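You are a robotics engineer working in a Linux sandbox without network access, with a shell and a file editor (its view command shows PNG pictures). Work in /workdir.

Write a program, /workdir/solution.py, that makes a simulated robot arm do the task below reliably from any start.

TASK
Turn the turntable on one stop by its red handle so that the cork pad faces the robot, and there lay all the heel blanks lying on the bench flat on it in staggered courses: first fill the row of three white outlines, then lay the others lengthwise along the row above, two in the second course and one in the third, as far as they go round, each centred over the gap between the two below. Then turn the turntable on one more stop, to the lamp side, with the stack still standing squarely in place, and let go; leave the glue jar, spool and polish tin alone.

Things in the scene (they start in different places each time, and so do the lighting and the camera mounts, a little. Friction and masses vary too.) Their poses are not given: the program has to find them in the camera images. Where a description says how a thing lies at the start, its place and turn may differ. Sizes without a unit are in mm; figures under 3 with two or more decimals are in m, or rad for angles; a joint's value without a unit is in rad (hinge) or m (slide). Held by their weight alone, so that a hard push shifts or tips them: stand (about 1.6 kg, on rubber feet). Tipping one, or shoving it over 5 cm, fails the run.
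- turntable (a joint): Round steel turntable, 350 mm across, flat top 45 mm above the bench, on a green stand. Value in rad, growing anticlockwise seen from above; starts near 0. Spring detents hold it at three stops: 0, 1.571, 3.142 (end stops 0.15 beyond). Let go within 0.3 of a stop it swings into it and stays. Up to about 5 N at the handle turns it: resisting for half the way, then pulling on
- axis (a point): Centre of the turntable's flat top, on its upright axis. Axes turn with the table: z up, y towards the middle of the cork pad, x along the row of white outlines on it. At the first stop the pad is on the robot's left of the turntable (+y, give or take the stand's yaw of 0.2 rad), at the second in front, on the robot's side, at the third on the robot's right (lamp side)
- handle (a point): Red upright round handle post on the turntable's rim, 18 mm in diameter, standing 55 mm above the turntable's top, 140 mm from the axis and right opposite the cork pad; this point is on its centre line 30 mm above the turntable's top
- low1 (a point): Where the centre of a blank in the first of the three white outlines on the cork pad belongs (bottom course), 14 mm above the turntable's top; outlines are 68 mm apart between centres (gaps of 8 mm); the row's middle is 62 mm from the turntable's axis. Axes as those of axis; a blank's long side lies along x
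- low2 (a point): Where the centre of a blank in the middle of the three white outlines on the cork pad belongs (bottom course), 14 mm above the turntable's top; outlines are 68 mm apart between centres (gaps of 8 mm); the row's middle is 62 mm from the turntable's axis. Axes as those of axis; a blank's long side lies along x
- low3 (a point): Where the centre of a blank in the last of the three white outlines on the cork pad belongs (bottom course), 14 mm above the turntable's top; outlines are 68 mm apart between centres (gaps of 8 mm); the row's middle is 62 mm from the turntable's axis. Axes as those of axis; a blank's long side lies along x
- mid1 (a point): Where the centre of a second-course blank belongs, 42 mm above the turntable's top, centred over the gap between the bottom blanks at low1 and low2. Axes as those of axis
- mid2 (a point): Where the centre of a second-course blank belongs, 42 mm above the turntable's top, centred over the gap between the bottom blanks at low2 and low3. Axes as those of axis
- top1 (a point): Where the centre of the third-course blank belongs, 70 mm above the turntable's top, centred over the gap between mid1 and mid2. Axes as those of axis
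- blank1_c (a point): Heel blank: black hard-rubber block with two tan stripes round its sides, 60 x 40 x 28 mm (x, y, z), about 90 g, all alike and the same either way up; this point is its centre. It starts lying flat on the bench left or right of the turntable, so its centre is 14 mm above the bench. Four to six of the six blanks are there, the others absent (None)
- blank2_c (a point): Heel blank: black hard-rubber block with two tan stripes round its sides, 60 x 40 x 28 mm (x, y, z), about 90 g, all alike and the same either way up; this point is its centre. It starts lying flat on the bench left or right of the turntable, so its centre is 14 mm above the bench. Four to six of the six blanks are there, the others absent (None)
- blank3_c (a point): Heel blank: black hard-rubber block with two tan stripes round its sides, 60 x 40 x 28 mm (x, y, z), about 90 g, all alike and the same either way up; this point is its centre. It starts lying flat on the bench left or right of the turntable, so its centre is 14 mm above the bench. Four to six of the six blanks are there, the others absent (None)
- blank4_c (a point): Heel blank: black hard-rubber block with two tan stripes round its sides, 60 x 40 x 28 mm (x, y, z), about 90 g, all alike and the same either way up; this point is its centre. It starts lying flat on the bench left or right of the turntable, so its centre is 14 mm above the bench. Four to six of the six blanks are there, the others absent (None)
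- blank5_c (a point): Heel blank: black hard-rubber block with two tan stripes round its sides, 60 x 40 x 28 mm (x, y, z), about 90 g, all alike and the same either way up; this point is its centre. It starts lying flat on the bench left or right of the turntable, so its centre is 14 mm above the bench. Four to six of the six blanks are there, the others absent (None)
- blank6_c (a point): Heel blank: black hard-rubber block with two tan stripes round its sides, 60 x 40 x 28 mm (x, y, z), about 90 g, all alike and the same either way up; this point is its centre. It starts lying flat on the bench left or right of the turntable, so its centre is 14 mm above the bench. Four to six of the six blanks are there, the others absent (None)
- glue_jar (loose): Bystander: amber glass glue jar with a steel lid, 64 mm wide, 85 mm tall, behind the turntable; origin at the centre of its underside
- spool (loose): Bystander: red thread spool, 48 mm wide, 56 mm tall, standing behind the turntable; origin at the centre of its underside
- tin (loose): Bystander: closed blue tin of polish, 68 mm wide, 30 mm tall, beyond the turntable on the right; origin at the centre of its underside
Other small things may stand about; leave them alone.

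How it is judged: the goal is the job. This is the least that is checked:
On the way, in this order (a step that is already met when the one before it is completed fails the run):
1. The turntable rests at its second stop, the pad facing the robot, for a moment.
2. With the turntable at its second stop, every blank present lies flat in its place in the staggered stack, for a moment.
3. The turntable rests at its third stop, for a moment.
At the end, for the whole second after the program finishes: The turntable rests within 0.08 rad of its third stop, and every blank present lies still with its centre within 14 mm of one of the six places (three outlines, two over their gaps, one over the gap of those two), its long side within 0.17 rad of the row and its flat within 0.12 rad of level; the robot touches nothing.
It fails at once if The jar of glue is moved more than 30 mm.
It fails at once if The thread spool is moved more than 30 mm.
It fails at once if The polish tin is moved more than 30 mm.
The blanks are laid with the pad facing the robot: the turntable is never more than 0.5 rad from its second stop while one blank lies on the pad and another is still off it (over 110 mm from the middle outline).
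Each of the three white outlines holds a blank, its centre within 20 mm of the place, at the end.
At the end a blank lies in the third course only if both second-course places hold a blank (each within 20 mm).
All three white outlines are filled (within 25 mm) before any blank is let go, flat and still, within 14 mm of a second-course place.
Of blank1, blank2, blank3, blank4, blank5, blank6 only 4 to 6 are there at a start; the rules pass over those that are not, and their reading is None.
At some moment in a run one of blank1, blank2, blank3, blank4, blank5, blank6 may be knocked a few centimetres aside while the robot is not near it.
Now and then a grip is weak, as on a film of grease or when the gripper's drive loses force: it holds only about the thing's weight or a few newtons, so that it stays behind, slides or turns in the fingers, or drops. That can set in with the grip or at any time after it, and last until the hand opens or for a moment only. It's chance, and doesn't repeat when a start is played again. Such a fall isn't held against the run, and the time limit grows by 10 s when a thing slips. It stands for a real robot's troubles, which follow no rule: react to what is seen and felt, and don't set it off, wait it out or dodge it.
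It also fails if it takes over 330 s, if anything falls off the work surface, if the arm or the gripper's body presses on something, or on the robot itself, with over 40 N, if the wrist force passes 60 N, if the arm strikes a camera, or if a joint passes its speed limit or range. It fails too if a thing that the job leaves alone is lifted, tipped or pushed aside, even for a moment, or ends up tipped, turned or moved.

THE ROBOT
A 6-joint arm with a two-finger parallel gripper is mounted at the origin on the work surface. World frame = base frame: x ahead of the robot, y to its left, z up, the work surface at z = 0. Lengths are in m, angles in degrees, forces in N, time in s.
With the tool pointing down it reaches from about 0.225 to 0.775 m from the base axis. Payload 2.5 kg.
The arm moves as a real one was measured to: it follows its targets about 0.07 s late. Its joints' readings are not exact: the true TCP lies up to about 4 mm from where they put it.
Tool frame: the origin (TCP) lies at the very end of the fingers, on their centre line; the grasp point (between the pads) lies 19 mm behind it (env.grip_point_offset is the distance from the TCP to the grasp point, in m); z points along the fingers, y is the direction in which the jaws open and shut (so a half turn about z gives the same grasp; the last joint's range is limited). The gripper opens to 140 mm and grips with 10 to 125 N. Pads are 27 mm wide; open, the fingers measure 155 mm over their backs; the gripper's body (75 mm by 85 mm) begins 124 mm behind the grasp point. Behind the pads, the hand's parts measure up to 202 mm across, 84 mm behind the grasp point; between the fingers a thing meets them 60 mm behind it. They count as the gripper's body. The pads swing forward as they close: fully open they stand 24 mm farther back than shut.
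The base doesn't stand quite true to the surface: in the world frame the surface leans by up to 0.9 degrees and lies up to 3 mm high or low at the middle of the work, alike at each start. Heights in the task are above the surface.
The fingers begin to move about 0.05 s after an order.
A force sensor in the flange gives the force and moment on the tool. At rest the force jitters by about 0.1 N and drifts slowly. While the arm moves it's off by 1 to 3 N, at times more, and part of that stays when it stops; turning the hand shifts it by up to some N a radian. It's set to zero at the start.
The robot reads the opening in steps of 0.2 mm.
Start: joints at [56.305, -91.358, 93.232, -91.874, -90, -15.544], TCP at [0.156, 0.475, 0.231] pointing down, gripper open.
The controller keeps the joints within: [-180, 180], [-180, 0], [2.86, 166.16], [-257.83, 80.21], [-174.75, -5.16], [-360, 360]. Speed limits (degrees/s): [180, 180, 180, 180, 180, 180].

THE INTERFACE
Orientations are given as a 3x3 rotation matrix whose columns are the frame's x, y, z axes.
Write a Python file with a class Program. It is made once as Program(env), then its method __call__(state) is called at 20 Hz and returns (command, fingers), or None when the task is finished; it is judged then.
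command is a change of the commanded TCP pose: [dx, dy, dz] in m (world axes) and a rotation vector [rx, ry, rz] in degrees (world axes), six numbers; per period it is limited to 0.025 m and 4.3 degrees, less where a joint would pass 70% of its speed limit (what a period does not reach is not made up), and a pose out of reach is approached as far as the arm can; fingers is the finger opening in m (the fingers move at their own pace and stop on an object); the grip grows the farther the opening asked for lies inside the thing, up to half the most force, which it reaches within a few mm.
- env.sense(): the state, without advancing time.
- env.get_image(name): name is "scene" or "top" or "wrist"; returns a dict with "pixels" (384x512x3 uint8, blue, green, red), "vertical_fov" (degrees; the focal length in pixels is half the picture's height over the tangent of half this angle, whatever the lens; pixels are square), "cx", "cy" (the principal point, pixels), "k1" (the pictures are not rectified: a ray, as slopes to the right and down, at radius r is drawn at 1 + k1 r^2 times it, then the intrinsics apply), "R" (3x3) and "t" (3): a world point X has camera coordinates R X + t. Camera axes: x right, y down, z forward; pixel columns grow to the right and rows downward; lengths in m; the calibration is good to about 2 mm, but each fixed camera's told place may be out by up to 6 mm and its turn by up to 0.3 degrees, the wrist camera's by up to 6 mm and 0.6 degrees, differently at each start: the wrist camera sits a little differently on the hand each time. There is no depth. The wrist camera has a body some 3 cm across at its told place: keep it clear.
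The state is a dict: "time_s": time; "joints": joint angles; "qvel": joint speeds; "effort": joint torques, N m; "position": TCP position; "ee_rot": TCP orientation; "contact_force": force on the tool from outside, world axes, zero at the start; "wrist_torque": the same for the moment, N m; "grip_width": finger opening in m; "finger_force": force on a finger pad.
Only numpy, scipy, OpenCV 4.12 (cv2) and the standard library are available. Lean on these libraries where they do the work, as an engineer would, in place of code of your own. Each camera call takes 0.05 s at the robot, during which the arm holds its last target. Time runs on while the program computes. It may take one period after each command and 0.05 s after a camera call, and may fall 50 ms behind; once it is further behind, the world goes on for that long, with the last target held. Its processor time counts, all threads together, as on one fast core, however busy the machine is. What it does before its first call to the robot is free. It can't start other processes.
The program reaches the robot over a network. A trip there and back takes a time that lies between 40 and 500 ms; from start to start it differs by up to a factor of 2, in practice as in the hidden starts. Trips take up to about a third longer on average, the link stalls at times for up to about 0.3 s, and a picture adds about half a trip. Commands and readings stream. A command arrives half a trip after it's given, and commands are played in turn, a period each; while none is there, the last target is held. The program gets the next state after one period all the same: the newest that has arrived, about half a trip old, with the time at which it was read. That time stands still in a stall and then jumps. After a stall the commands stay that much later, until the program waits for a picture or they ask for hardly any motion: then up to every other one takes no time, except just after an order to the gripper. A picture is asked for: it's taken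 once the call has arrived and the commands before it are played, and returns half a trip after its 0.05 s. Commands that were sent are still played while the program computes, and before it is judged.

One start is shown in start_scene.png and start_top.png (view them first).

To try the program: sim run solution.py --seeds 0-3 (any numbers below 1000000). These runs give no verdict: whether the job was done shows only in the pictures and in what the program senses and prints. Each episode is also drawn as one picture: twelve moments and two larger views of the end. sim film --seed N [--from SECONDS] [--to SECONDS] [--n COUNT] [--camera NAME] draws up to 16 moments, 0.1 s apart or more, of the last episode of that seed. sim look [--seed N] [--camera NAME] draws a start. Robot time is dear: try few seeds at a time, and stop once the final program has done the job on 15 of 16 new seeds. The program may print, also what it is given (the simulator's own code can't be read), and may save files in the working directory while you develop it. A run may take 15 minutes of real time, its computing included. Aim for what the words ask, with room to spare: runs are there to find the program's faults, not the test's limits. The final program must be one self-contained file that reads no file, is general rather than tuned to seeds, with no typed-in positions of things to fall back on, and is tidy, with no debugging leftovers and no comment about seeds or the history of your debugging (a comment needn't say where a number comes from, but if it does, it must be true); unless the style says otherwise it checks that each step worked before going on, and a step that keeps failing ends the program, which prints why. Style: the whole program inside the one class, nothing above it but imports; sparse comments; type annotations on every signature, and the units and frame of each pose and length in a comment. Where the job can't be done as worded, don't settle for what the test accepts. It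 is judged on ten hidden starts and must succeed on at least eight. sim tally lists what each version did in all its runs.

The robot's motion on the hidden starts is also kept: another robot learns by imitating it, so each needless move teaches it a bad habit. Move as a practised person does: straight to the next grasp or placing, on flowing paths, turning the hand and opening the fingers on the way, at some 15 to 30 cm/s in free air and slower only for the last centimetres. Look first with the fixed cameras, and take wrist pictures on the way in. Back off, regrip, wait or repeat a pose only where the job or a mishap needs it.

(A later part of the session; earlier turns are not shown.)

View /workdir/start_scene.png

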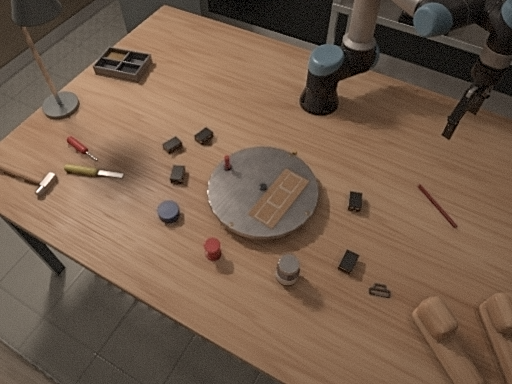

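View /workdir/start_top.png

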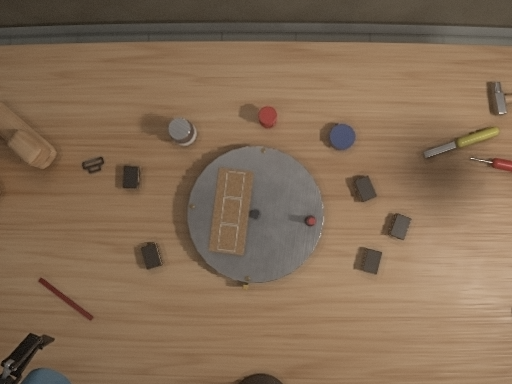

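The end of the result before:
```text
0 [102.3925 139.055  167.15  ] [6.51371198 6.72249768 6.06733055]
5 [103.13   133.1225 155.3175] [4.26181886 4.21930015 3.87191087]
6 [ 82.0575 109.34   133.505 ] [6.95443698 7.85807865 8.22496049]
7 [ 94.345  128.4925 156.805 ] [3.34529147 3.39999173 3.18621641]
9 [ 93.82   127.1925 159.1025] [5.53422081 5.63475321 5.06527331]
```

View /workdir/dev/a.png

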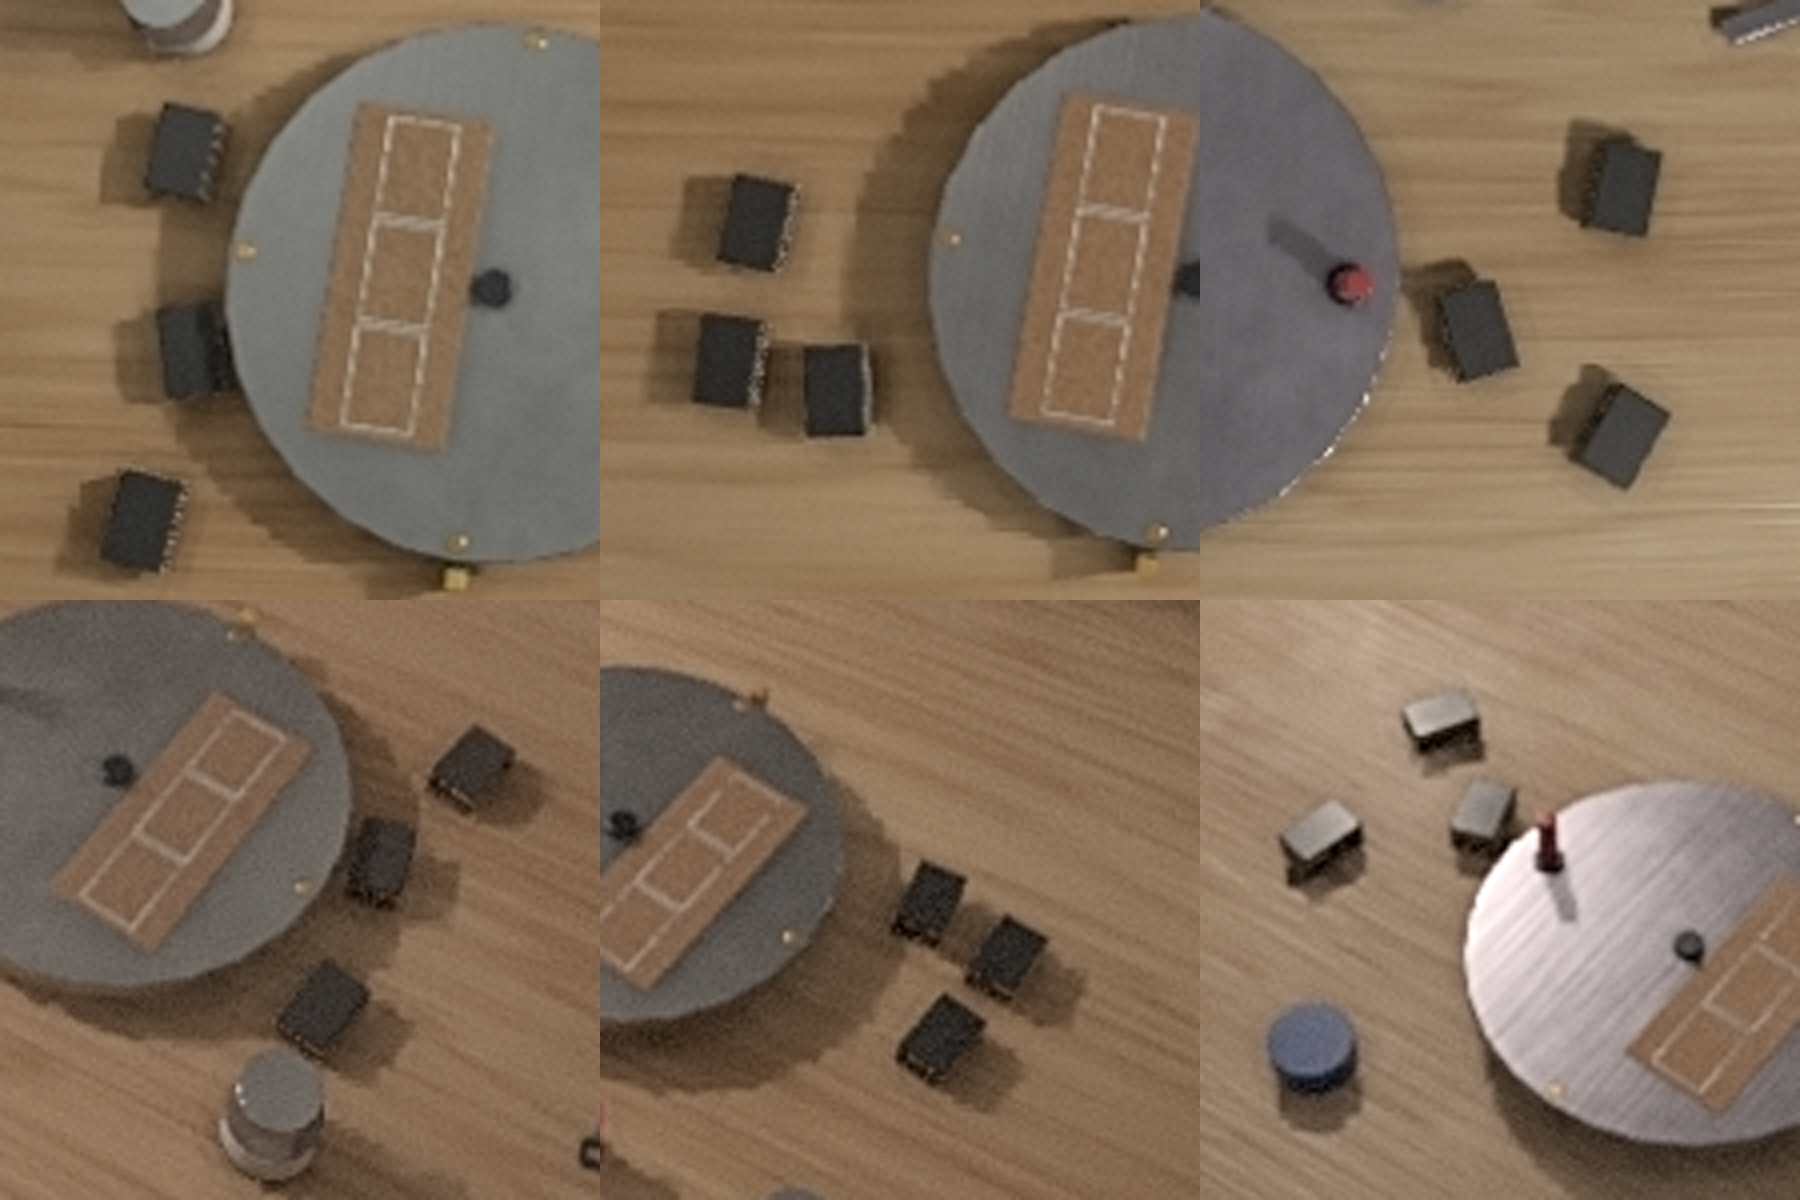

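```bash
cd /workdir; cat > dev/lib.py <<'E'
import pickle,cv2,numpy as np
from scipy import ndimage as ndi
from scipy.optimize import least_squares
def foc(c): return 192/np.tan(np.radians(c['vertical_fov'])/2)
def proj(c,X):
    p=X@c['R'].T+c['t']; s=p[...,:2]/p[...,2:]
    s=s*(1+c['k1']*(s**2).sum(-1,keepdims=True))
    return s*foc(c)+[c['cx'],c['cy']]
def ray(c,uv):
    d=(np.asarray(uv,float)-[c['cx'],c['cy']])/foc(c); s=d.copy()
    for _ in range(6): s=d/(1+c['k1']*(s**2).sum(-1,keepdims=True))
    return np.concatenate([s,np.ones_like(s[...,:1])],-1)@c['R']
def back(c,uv,z):
    C=-c['R'].T@c['t']; r=ray(c,uv); return C+r*((z-C[2])/r[...,2:])
def rect(c,z,x0,x1,y0,y1,res,img=None):
    X,Y=np.meshgrid(np.arange(x0,x1,res),np.arange(y0,y1,res),indexing='ij')
    uv=proj(c,np.stack([X,Y,np.full_like(X,z)],-1)).astype(np.float32)
    return cv2.remap(c['pixels'] if img is None else img,uv,None,cv2.INTER_LINEAR)
def warm(im):
    f=im.astype(np.float32); return (f[...,2]-f[...,0])/(f[...,2]+f[...,0]+10)
def table(c):
    r=.002;im=rect(c,.045,.2,.86,-.35,.35,r); w=cv2.GaussianBlur(warm(im),(0,0),1)
    m=ndi.binary_fill_holes(w<.12).astype(np.uint8)
    dt=cv2.distanceTransform(m,cv2.DIST_L2,5); i,j=np.unravel_index(dt.argmax(),dt.shape)
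    I,J=np.indices(m.shape); pad=((w>.12)&(np.hypot(I-i,J-j)<80)).astype(np.uint8)
    l,n=ndi.label(ndi.binary_fill_holes(pad)); k=np.bincount(l.ravel())[1:].argmax()+1
    (a,b),(s1,s2),an=cv2.minAreaRect(np.argwhere(l==k).astype(np.float32))
    an=np.radians(an+(90 if s1>s2 else 0))
    ax=np.array([.2+i*r,-.35+j*r]); pc=np.array([.2+a*r,-.35+b*r])
    if np.dot([np.cos(an),np.sin(an)],pc-ax)<0: an+=np.pi
    return ax,an,dt.max()*r,np.linalg.norm(pc-ax),s1*r,s2*r
def blanks(c,ax):
    r=.002;im=rect(c,.028,.2,.8,-.48,.48,r); w=cv2.GaussianBlur(warm(im),(0,0),1)
    I,J=np.indices(w.shape); m=(w<.11)&(im.max(2)<95)&(np.hypot(.2+I*r-ax[0],-.48+J*r-ax[1])>.182)
    l,n=ndi.label(ndi.binary_opening(m,iterations=3)); out=[]
    for k in range(1,n+1):
        P=np.argwhere(l==k)
        if 400<len(P)<900:
            (a,b),(s1,s2),an=cv2.minAreaRect(P.astype(np.float32))
            an=(an+(0 if s1>s2 else 90)+90)%180-90
            out.append((.2+a*r,-.48+b*r,an,max(s1,s2)*r,min(s1,s2)*r))
    return np.array(out)
E
cat > dev/v.py <<'E'
from lib import *
np.set_printoptions(precision=3,suppress=True)
for i in range(12):
    d=pickle.load(open(f'dev/s{i}.pkl','rb'))
    t=table(d['top']);print(i,t[0],np.array(t[1:]), 'scene',np.array(table(d['scene'])[0])-t[0]);b=blanks(d['top'],t[0]);print(np.c_[b,np.hypot(*(b[:,:2]-t[0]).T)])
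E
python3 dev/v.py
```

```text
0 [0.584 0.004] [1.734 0.164 0.067 0.217 0.094] scene [0.004 0.014]
Traceback (most recent call last):
  File "/workdir/dev/v.py", line 5, in <module>
    t=table(d['top']);print(i,t[0],np.array(t[1:]), 'scene',np.array(table(d['scene'])[0])-t[0]);b=blanks(d['top'],t[0]);print(np.c_[b,np.hypot(*(b[:,:2]-t[0]).T)])
                                                                                                                                                  ~^^^^^^
IndexError: too many indices for array: array is 1-dimensional, but 2 were indexed
```

```bash
cd /workdir; cat > dev/v.py <<'E'
from lib import *
o=[]
for i in (0,5,6,7):
    d=pickle.load(open(f'dev/s{i}.pkl','rb'))
    im=rect(d['top'],.028,.25,.85,-.48,.48,.002); w=warm(im)
    o.append(np.hstack([im,cv2.applyColorMap(np.clip((w+.1)*500,0,255).astype(np.uint8),cv2.COLORMAP_JET),cv2.applyColorMap(im[...,1],cv2.COLORMAP_JET)]))
cv2.imwrite('dev/a.png',np.vstack(o))
d=pickle.load(open(f'dev/s0.pkl','rb'))
print(d['top']['pixels'][223,144:174].T)
E
python3 dev/v.py
```

View /workdir/dev/a.png

```text
[[ 77  79  69  67  58  55  55  24  31  37  41  35  36  42  37  38  39  41
   44  33  27  40  62  65  77  73  79  81  81  88]
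 [106 107  97  92  80  74  69  34  37  41  44  37  38  44  39  40  42  44
   48  38  35  53  79  87 102 101 109 112 113 121]
 [129 130 118 112  98  89  80  41  41  44  45  39  39  45  40  41  43  45
   50  42  41  62  92 104 121 123 131 136 137 146]]
```

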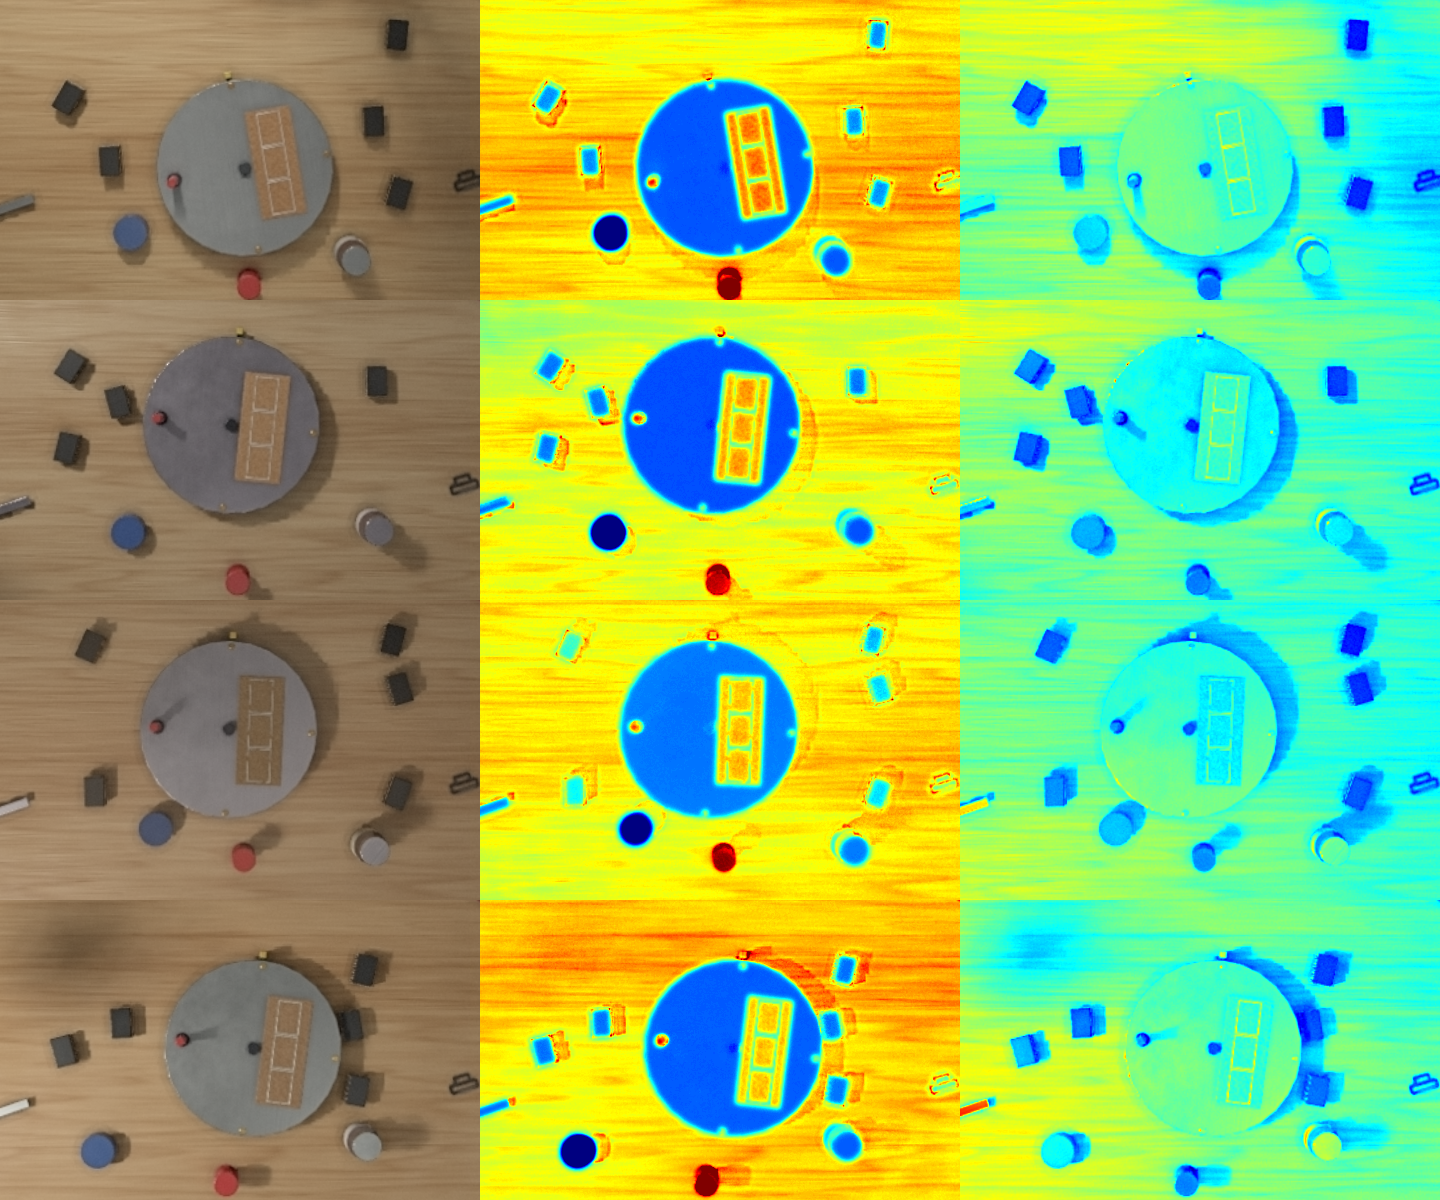

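```bash
cd /workdir; cat >> dev/lib.py <<'E'
def chroma(im):
    f=im.astype(np.float32); return f[...,2]-f[...,0]
def table(c):
    r=.002;im=rect(c,.045,.2,.86,-.35,.35,r); w=cv2.GaussianBlur(chroma(im),(0,0),1)
    m=ndi.binary_fill_holes(w<24).astype(np.uint8)
    dt=cv2.distanceTransform(m,cv2.DIST_L2,0); i,j=np.unravel_index(dt.argmax(),dt.shape)
    I,J=np.indices(m.shape); pad=((w>28)&(np.hypot(I-i,J-j)<80)).astype(np.uint8)
    l,n=ndi.label(ndi.binary_fill_holes(pad)); k=np.bincount(l.ravel())[1:].argmax()+1
    (a,b),(s1,s2),an=cv2.minAreaRect(np.argwhere(l==k).astype(np.float32))
    an=np.radians(an+(90 if s1>s2 else 0))
    ax=np.array([.2+i*r,-.35+j*r]); pc=np.array([.2+a*r,-.35+b*r])
    if np.dot([np.cos(an),np.sin(an)],pc-ax)<0: an+=np.pi
    return ax,an,dt.max()*r,np.linalg.norm(pc-ax),s1*r,s2*r
def blanks(c,ax):
    r=.002;im=rect(c,.028,.2,.8,-.48,.48,r); w=cv2.GaussianBlur(chroma(im),(0,0),1)
    I,J=np.indices(w.shape); m=(w<27)&(im.max(2)<85)&(np.hypot(.2+I*r-ax[0],-.48+J*r-ax[1])>.182)
    l,n=ndi.label(ndi.binary_opening(m,iterations=3)); out=[]
    for k in range(1,n+1):
        P=np.argwhere(l==k)
        if 350<len(P)<900:
            (a,b),(s1,s2),an=cv2.minAreaRect(P.astype(np.float32))
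            an=(an+(0 if s1>s2 else 90)+90)%180-90
            out.append((.2+a*r,-.48+b*r,an,max(s1,s2)*r,min(s1,s2)*r))
    return np.array(out)
E
cat > dev/v.py <<'E'
from lib import *
np.set_printoptions(precision=3,suppress=True)
for i in range(12):
    d=pickle.load(open(f'dev/s{i}.pkl','rb'))
    t=table(d['top']);print(i,t[0],np.array(t[1:]), 'scene',np.array(table(d['scene'])[0])-t[0]);b=blanks(d['top'],t[0]);print(np.c_[b,np.hypot(*(b[:,:2]-t[0]).T)])
E
python3 dev/v.py
```

```text
0 [0.584 0.002] [1.734 0.159 0.069 0.217 0.093] scene [0.014 0.008]
[[  0.32    0.314  -5.711   0.063   0.043   0.409]
 [  0.448  -0.344 -32.005   0.059   0.043   0.372]
 [  0.492   0.268   0.      0.06    0.04    0.281]
 [  0.572  -0.261   0.      0.056   0.038   0.263]
 [  0.61    0.453 -75.964   0.051   0.034   0.452]
 [  0.636   0.318 -15.945   0.061   0.043   0.32 ]]
1 [ 0.512 -0.034] [1.388 0.159 0.073 0.091 0.215] scene [-0.018  0.02 ]
[[  0.312  -0.305 -18.435   0.062   0.047   0.336]
 [  0.338   0.326   0.      0.06    0.04    0.4  ]
 [  0.433   0.306   0.      0.058   0.04    0.349]
 [  0.59   -0.243  29.055   0.059   0.043   0.223]]
2 [ 0.5   -0.024] [1.414 0.159 0.071 0.093 0.218] scene [-0.008  0.026]
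[[  0.376  -0.268  -9.462   0.059   0.044   0.274]
 [  0.427   0.223   0.      0.058   0.042   0.258]
 [  0.444   0.294  -5.711   0.058   0.042   0.323]
 [  0.535   0.279 -11.31    0.058   0.042   0.305]
 [  0.607  -0.321  -5.711   0.059   0.046   0.316]]
3 [0.55  0.018] [1.588 0.16  0.074 0.215 0.091] scene [-0.012  0.026]
[[  0.34    0.255  16.699   0.06    0.042   0.317]
 [  0.418  -0.328  -5.194   0.06    0.047   0.37 ]
 [  0.512  -0.26    0.      0.064   0.048   0.281]
 [  0.552  -0.341 -26.565   0.063   0.045   0.359]
 [  0.563   0.274 -17.354   0.06    0.047   0.256]]
4 [0.504 0.026] [1.41  0.158 0.075 0.09  0.214] scene [-0.008  0.016]
[[  0.402   0.368  -6.34    0.058   0.041   0.357]
 [  0.404  -0.355  14.036   0.057   0.044   0.394]
 [  0.438   0.275   0.      0.056   0.042   0.258]
 [  0.447  -0.276 -14.036   0.061   0.046   0.307]
 [  0.577   0.33   26.565   0.061   0.042   0.313]
 [  0.625  -0.3    -9.462   0.057   0.042   0.348]]
5 [ 0.498 -0.02 ] [1.469 0.16  0.064 0.092 0.216] scene [-0.002  0.012]
[[  0.385  -0.336 -30.964   0.058   0.05    0.335]
 [  0.413   0.276   0.      0.062   0.044   0.308]
 [  0.456  -0.241  15.255   0.065   0.047   0.225]
 [  0.547  -0.344 -14.036   0.062   0.048   0.328]]
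6 [ 0.502 -0.028] [1.532 0.164 0.067 0.089 0.213] scene [0.    0.018]
[[  0.328   0.307 -15.945   0.064   0.045   0.377]
 [  0.34   -0.299 -26.565   0.06    0.038   0.316]
 [  0.425   0.32   15.945   0.062   0.045   0.357]
 [  0.629  -0.289   0.      0.058   0.038   0.29 ]
 [  0.635   0.317 -21.038   0.064   0.043   0.37 ]]
7 [0.544 0.022] [1.449 0.159 0.065 0.09  0.215] scene [-0.016  0.02 ]
[[  0.389   0.251 -11.31    0.06    0.043   0.276]
 [  0.495  -0.237   4.399   0.058   0.041   0.263]
 [  0.499   0.221  13.496   0.067   0.047   0.204]
 [  0.549  -0.349  16.699   0.056   0.041   0.371]
 [  0.628   0.232 -11.31    0.061   0.05    0.226]]
8 [0.588 0.048] [1.695 0.161 0.05  0.215 0.09 ] scene [0.002 0.008]
[[  0.31   -0.283 -26.565   0.064   0.047   0.432]
 [  0.382   0.346  -6.34    0.06    0.042   0.362]
 [  0.489   0.246   0.      0.062   0.048   0.221]
 [  0.534  -0.311 -14.036   0.06    0.045   0.363]
 [  0.611   0.309   0.      0.058   0.042   0.262]]
9 [0.512 0.028] [1.693 0.159 0.063 0.219 0.094] scene [-0.016  0.012]
[[  0.405  -0.342 -11.31    0.056   0.04    0.385]
 [  0.414   0.379 -14.036   0.058   0.04    0.365]
 [  0.46   -0.228  11.31    0.059   0.042   0.261]
 [  0.62   -0.287   0.      0.056   0.042   0.333]
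 [  0.634   0.304 -30.964   0.057   0.04    0.301]]
10 [ 0.558 -0.02 ] [1.429 0.159 0.07  0.09  0.215] scene [0.    0.024]
[[ 0.353  0.311 -9.462  0.058  0.041  0.389]
 [ 0.367 -0.315  0.     0.058  0.046  0.351]
 [ 0.477 -0.303  0.     0.058  0.042  0.294]
 [ 0.575 -0.303 -5.194  0.058  0.043  0.284]
 [ 0.586  0.319  0.     0.056  0.038  0.34 ]]
11 [ 0.55  -0.006] [1.371 0.159 0.074 0.091 0.216] scene [-0.002  0.018]
[[ 0.322  0.28  -9.462  0.057  0.041  0.366]
 [ 0.349 -0.237 21.801  0.06   0.042  0.306]
 [ 0.447 -0.32  23.962  0.059  0.04   0.331]
 [ 0.499  0.228  0.     0.058  0.044  0.239]
 [ 0.59   0.303 18.435  0.059  0.041  0.312]]
```

```bash
cd /workdir; cat > dev/explore.py <<'E'
import sys; sys.path.insert(0,'/workdir/dev')
from lib import *
from scipy.spatial.transform import Rotation as Rot
def down(psi):
    c,s=np.cos(psi),np.sin(psi); return np.array([[c,s,0],[s,-c,0],[0,0,-1.]])
class Program:
    def __init__(s, env):
        s.env=env; s.log=[]; s.im=[]; s.g=s.run(); s.w=.14; s.tag=''
    def __call__(s, st):
        s.st=st
        r=next(s.g,None)
        s.log.append(dict(st,cmd=s.p.copy(),w=s.w,tag=s.tag))
        if r is None: pickle.dump((s.log,s.im),open('/workdir/dev/ex.pkl','wb'))
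        return r
    def pic(s,n,tag):
        c=s.env.get_image(n); c['tag']=tag;c['name']=n; c['st']=s.env.sense(); s.im.append(c); return c
    def go(s,p,psi=None,v=.25):
        p=np.array(p,float); psi=s.psi if psi is None else psi
        T=max(np.linalg.norm(p-s.p)/v*1.5,abs(psi-s.psi)/1.2*1.5,.3); n=int(T*20)+1; p0,a0=s.p.copy(),s.psi
        for i in range(1,n+1):
            u=i/n;u=u*u*(3-2*u); yield s.step(p0+(p-p0)*u,a0+(psi-a0)*u)
    def step(s,p,a):
        c=np.r_[p-s.p,0,0,np.degrees(a-s.psi)]; s.p,s.psi=p,a; return c,s.w
    def wait(s,n):
        for _ in range(n): yield np.zeros(6),s.w
    def run(s):
        s.p=s.st['position'].copy(); s.psi=np.arctan2(s.st['ee_rot'][1,0],s.st['ee_rot'][0,0])
        c=s.pic('top','start'); ax,an,*_=table(c); B=blanks(c,ax)
        im=rect(c,.045,.2,.86,-.35,.35,.002); m=ndi.binary_fill_holes(cv2.GaussianBlur(chroma(im),(0,0),1)<26)
        l,n=ndi.label(m); k=l[int((ax[0]-.2)/.002),int((ax[1]+.35)/.002)]
        P=np.argwhere((l==k)^ndi.binary_erosion(l==k))*.002+[.2,-.35]
        f=least_squares(lambda x:np.hypot(*(P-x[:2]).T)-x[2],[*ax,.175],loss='cauchy',f_scale=.002); ax=f.x[:2]; print(f.x,an)
        H=lambda a,z:np.r_[ax-.14*np.array([np.cos(a),np.sin(a)]),z]
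        s.w=.06
        yield from s.go(H(an,.15),an); s.pic('wrist','handle0'); yield from s.wait(8); s.pic('wrist','handle1')
        yield from s.go(H(an,.065)); s.pic('wrist','handle2')
        s.w=.022; yield from s.wait(16); s.pic('wrist','handle3'); s.tag='turn'
        for i in range(1,51):
            u=i/50;u=u*u*(3-2*u); yield s.step(H(an+u*np.pi/2,.065),an+u*np.pi/2)
        yield from s.wait(5); s.tag='';s.w=.066; yield from s.wait(8)
        yield from s.go(H(an+np.pi/2,.15)); s.pic('wrist','turned')
        b=B[2]; psi=np.radians(b[2])+np.pi
        yield from s.go([b[0],b[1],.10],psi); s.pic('wrist','blank0');s.pic('top','blank0');s.pic('scene','blank0')
        yield from s.go([b[0],b[1],.05],psi); s.pic('wrist','blank1')
        yield from s.go([b[0],b[1],.008],psi); s.pic('wrist','blank2'); s.tag='grip'
        for w in (.044,.041,.040,.0395,.039,.038,.037,.035,.03,.039):
            s.w=w; yield from s.wait(10); print(w,s.st['grip_width'],s.st['finger_force'],s.st['contact_force'].round(1))
        s.pic('wrist','held0'); s.tag=''
        yield from s.go([b[0],b[1],.12],psi); s.pic('wrist','held1')
        a=an+np.pi/2; L=ax+.062*np.array([np.cos(a),np.sin(a)])
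        yield from s.go([*L,.12],an); s.pic('wrist','pad0'); s.pic('top','pad0'); s.pic('scene','pad0')
        yield from s.go([*L,.062],an); s.pic('wrist','pad1'); s.tag='touch'
        f0=s.st['contact_force'][2]
        for i in range(140):
            yield s.step(s.p-[0,0,.00015],s.psi)
            if s.st['contact_force'][2]-f0>12: break
        print('touch',s.p,s.st['position'])
        yield from s.wait(10); s.tag=''; s.pic('wrist','pad2')
        s.w=.06; yield from s.wait(8)
        yield from s.go([*L,.15],an); s.pic('wrist','pad3')
        s.w=.0; yield from s.wait(20); s.pic('wrist','shut');s.pic('scene','shut')
E
sim run dev/explore.py --seeds 0; cat > dev/v.py <<'E'
from lib import *
log,im=pickle.load(open('dev/ex.pkl','rb'))
o=[]
for c in im[1:]:
    p=c['pixels'].copy(); cv2.putText(p,c['tag'],(5,20),0,.7,(0,255,0),2); o.append(p)
while len(o)%4: o.append(o[0]*0)
cv2.imwrite('dev/a.png',np.vstack([np.hstack(o[i:i+4]) for i in range(0,len(o),4)]))
np.set_printoptions(precision=4,suppress=True,linewidth=200)
for l in [l for l in log if l['tag']=='turn'][::3]+[l for l in log if l['tag']=='touch'][-50::2]: print(round(l['time_s'],2),l['cmd'],l['position'],l['contact_force'].round(1),l['grip_width'],round(l['finger_force'],1))
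E
python3 dev/v.py
```

View /workdir/dev/a.png

```text
seed 0: ran (30.26 s, 0.05 s of it while the program computed)
  peaks (forces smoothed over 0.04 s; joint_speed as a share of its limit): {'wrist_N': 22.36, 'joint_speed': 0.24}
  printed:
    [ 0.51260397 -0.02122449  0.17366315] 1.3876856260404273
    0.044 0.043979000000000004 0.004318728897487745 [-10.   -9.5   0. ]
    0.041 0.040994 0.3015345800668001 [-10.3  -9.9   0.5]
    0.04 0.039999 2.100674081593752 [-10.1  -9.8   0.8]
    0.0395 0.0398 6.965416744351387 [-10.7 -10.    1.8]
    0.039 0.039402 12.25169062614441 [-10.9 -10.    2.9]
    0.038 0.038805 23.426482379436493 [-11.6 -10.3   4.3]
    0.037 0.038208000000000006 34.94721829891205 [-12.3 -10.4   6.1]
    0.035 0.037213 57.8861278295517 [-13.4 -10.6   9. ]
    0.03 0.037014000000000005 60.93628452440679 [-13.4 -11.1   9.6]
    0.039 0.039203 17.814252376556396 [-11.   -9.4   3.2]
    touch [ 0.45164049 -0.00993496  0.0563    ] [ 0.45189011 -0.00996982  0.05773137]
seed 0 drawn, picture: /workdir/pics/film_13_0.png
1 run
6.62 [ 0.4874 -0.1589  0.065 ] [ 0.4871 -0.1589  0.065 ] [-1.9  0.4  0. ] 0.022089 0.2
6.91 [ 0.4911 -0.1596  0.065 ] [ 0.4874 -0.1589  0.065 ] [-2.9  1.2  0.7] 0.022089 0.6
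7.06 [ 0.4987 -0.1605  0.065 ] [ 0.491  -0.1594  0.0649] [-3.7  1.8  1. ] 0.022089 0.9
7.21 [ 0.5098 -0.1612  0.065 ] [ 0.4985 -0.1603  0.0649] [-5.2  2.4  1. ] 0.022089 1.4
7.36 [ 0.5238 -0.1608  0.065 ] [ 0.5095 -0.1608  0.0648] [-6.6  2.7  1.7] 0.022089 2.0
7.51 [ 0.5399 -0.1585  0.065 ] [ 0.5233 -0.1603  0.0648] [-9.1  3.8  1.3] 0.022089 2.4
7.65 [ 0.5573 -0.1539  0.065 ] [ 0.5383 -0.1583  0.0647] [-10.9   1.9   1.1] 0.022089 2.6
7.81 [ 0.575  -0.1466  0.065 ] [ 0.5566 -0.1536  0.0646] [-10.5   0.8  -0.3] 0.022089 2.4
7.96 [ 0.5919 -0.1366  0.065 ] [ 0.5733 -0.1469  0.0647] [-10.8  -0.9  -0.6] 0.022089 1.8
8.11 [ 0.6073 -0.1243  0.065 ] [ 0.5906 -0.1372  0.0648] [-9.2 -2.4  0. ] 0.022089 0.8
8.26 [ 0.6205 -0.1105  0.065 ] [ 0.6064 -0.1251  0.065 ] [-7.2 -3.2 -0.1] 0.022089 0.0
8.41 [ 0.631  -0.0959  0.065 ] [ 0.6197 -0.1113  0.065 ] [-8.9 -4.6  0.2] 0.022089 1.0
8.55 [ 0.6389 -0.0817  0.065 ] [ 0.6299 -0.0973  0.065 ] [-9.  -3.2 -0.4] 0.022089 0.7
8.71 [ 0.6443 -0.0688  0.065 ] [ 0.6384 -0.0822  0.0649] [-9.5 -5.2  0.4] 0.022089 0.5
8.85 [ 0.6476 -0.0581  0.065 ] [ 0.6437 -0.07    0.065 ] [-10.2  -5.8  -0.7] 0.022089 0.1
9.01 [ 0.6495 -0.0506  0.065 ] [ 0.6475 -0.0587  0.065 ] [-9.9 -7.1  0.4] 0.022089 0.0
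9.16 [ 0.6502 -0.047   0.065 ] [ 0.6494 -0.051   0.065 ] [-10.3  -8.9   0.2] 0.022089 1.1
9.31 [ 0.6503 -0.0467  0.065 ] [ 0.6501 -0.0472  0.065 ] [-10.4  -8.4  -0.2] 0.022089 0.3
9.45 [ 0.6503 -0.0467  0.065 ] [ 0.6502 -0.0467  0.065 ] [-10.2  -8.2  -0.3] 0.022089 0.2
23.53 [ 0.4516 -0.0099  0.0619] [ 0.4515 -0.0099  0.0741] [-1.1  1.1 -2.7] 0.039203 17.5
23.74 [ 0.4516 -0.0099  0.0616] [ 0.4515 -0.0099  0.0617] [-1.2  0.2 -0.4] 0.039203 17.5
23.81 [ 0.4516 -0.0099  0.0613] [ 0.4516 -0.0099  0.0617] [-1.4  0.2 -0.3] 0.039203 17.5
23.95 [ 0.4516 -0.0099  0.061 ] [ 0.4516 -0.0099  0.0615] [-1.1  0.2 -0.5] 0.039203 17.5
24.04 [ 0.4516 -0.0099  0.0607] [ 0.4516 -0.0099  0.0612] [-1.4  0.3 -0.7] 0.039203 17.5
24.06 [ 0.4516 -0.0099  0.0604] [ 0.4516 -0.0099  0.0612] [-1.3  0.1 -0.8] 0.039203 17.5
24.06 [ 0.4516 -0.0099  0.0601] [ 0.4516 -0.0099  0.0612] [-1.3  0.1 -0.8] 0.039203 17.5
24.35 [ 0.4516 -0.0099  0.0598] [ 0.4516 -0.0099  0.0608] [-1.   0.2 -0.7] 0.039203 17.5
24.45 [ 0.4516 -0.0099  0.0595] [ 0.4516 -0.0099  0.0606] [-1.2 -0.  -0.6] 0.039203 17.5
24.54 [ 0.4516 -0.0099  0.0592] [ 0.4516 -0.0099  0.0603] [-1.2  0.3 -0.5] 0.039203 17.5
24.65 [ 0.4516 -0.0099  0.0589] [ 0.4516 -0.0099  0.06  ] [-1.5  0.3 -0.3] 0.039203 17.5
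24.75 [ 0.4516 -0.0099  0.0586] [ 0.4516 -0.0099  0.0597] [-1.6  0.3 -0.5] 0.039203 17.5
24.84 [ 0.4516 -0.0099  0.0583] [ 0.4516 -0.0099  0.0594] [-1.1  0.5 -0.3] 0.039203 17.5
24.94 [ 0.4516 -0.0099  0.058 ] [ 0.4516 -0.0099  0.0591] [-1.3  0.4 -0.7] 0.039203 17.5
25.05 [ 0.4516 -0.0099  0.0577] [ 0.4516 -0.0099  0.0588] [-1.1  0.2 -0.5] 0.039203 17.5
25.15 [ 0.4516 -0.0099  0.0574] [ 0.4516 -0.0099  0.0585] [-1.3  0.2 -0.7] 0.039203 17.5
25.25 [ 0.4516 -0.0099  0.0571] [ 0.4516 -0.0099  0.0582] [-2.1  0.7  2. ] 0.039203 17.7
25.34 [ 0.4516 -0.0099  0.0568] [ 0.4517 -0.0099  0.0581] [-3.9  1.8  5.9] 0.039203 17.9
25.44 [ 0.4516 -0.0099  0.0565] [ 0.4518 -0.0099  0.0579] [-4.1  1.5  8.2] 0.039203 18.0
25.55 [ 0.4516 -0.0099  0.0563] [ 0.4519 -0.01    0.0577] [-4.3  1.8  9.8] 0.039203 18.1
25.65 [ 0.4516 -0.0099  0.0563] [ 0.452  -0.01    0.0575] [-4.9  2.3 12.4] 0.039203 18.3
25.75 [ 0.4516 -0.0099  0.0563] [ 0.452  -0.01    0.0574] [-6.6  2.4 15.4] 0.039203 18.5
25.84 [ 0.4516 -0.0099  0.0563] [ 0.452  -0.01    0.0572] [-8.9  3.2 20.8] 0.039203 19.0
25.95 [ 0.4516 -0.0099  0.0563] [ 0.452  -0.01    0.0572] [-9.3  3.4 21.1] 0.039203 19.0
```

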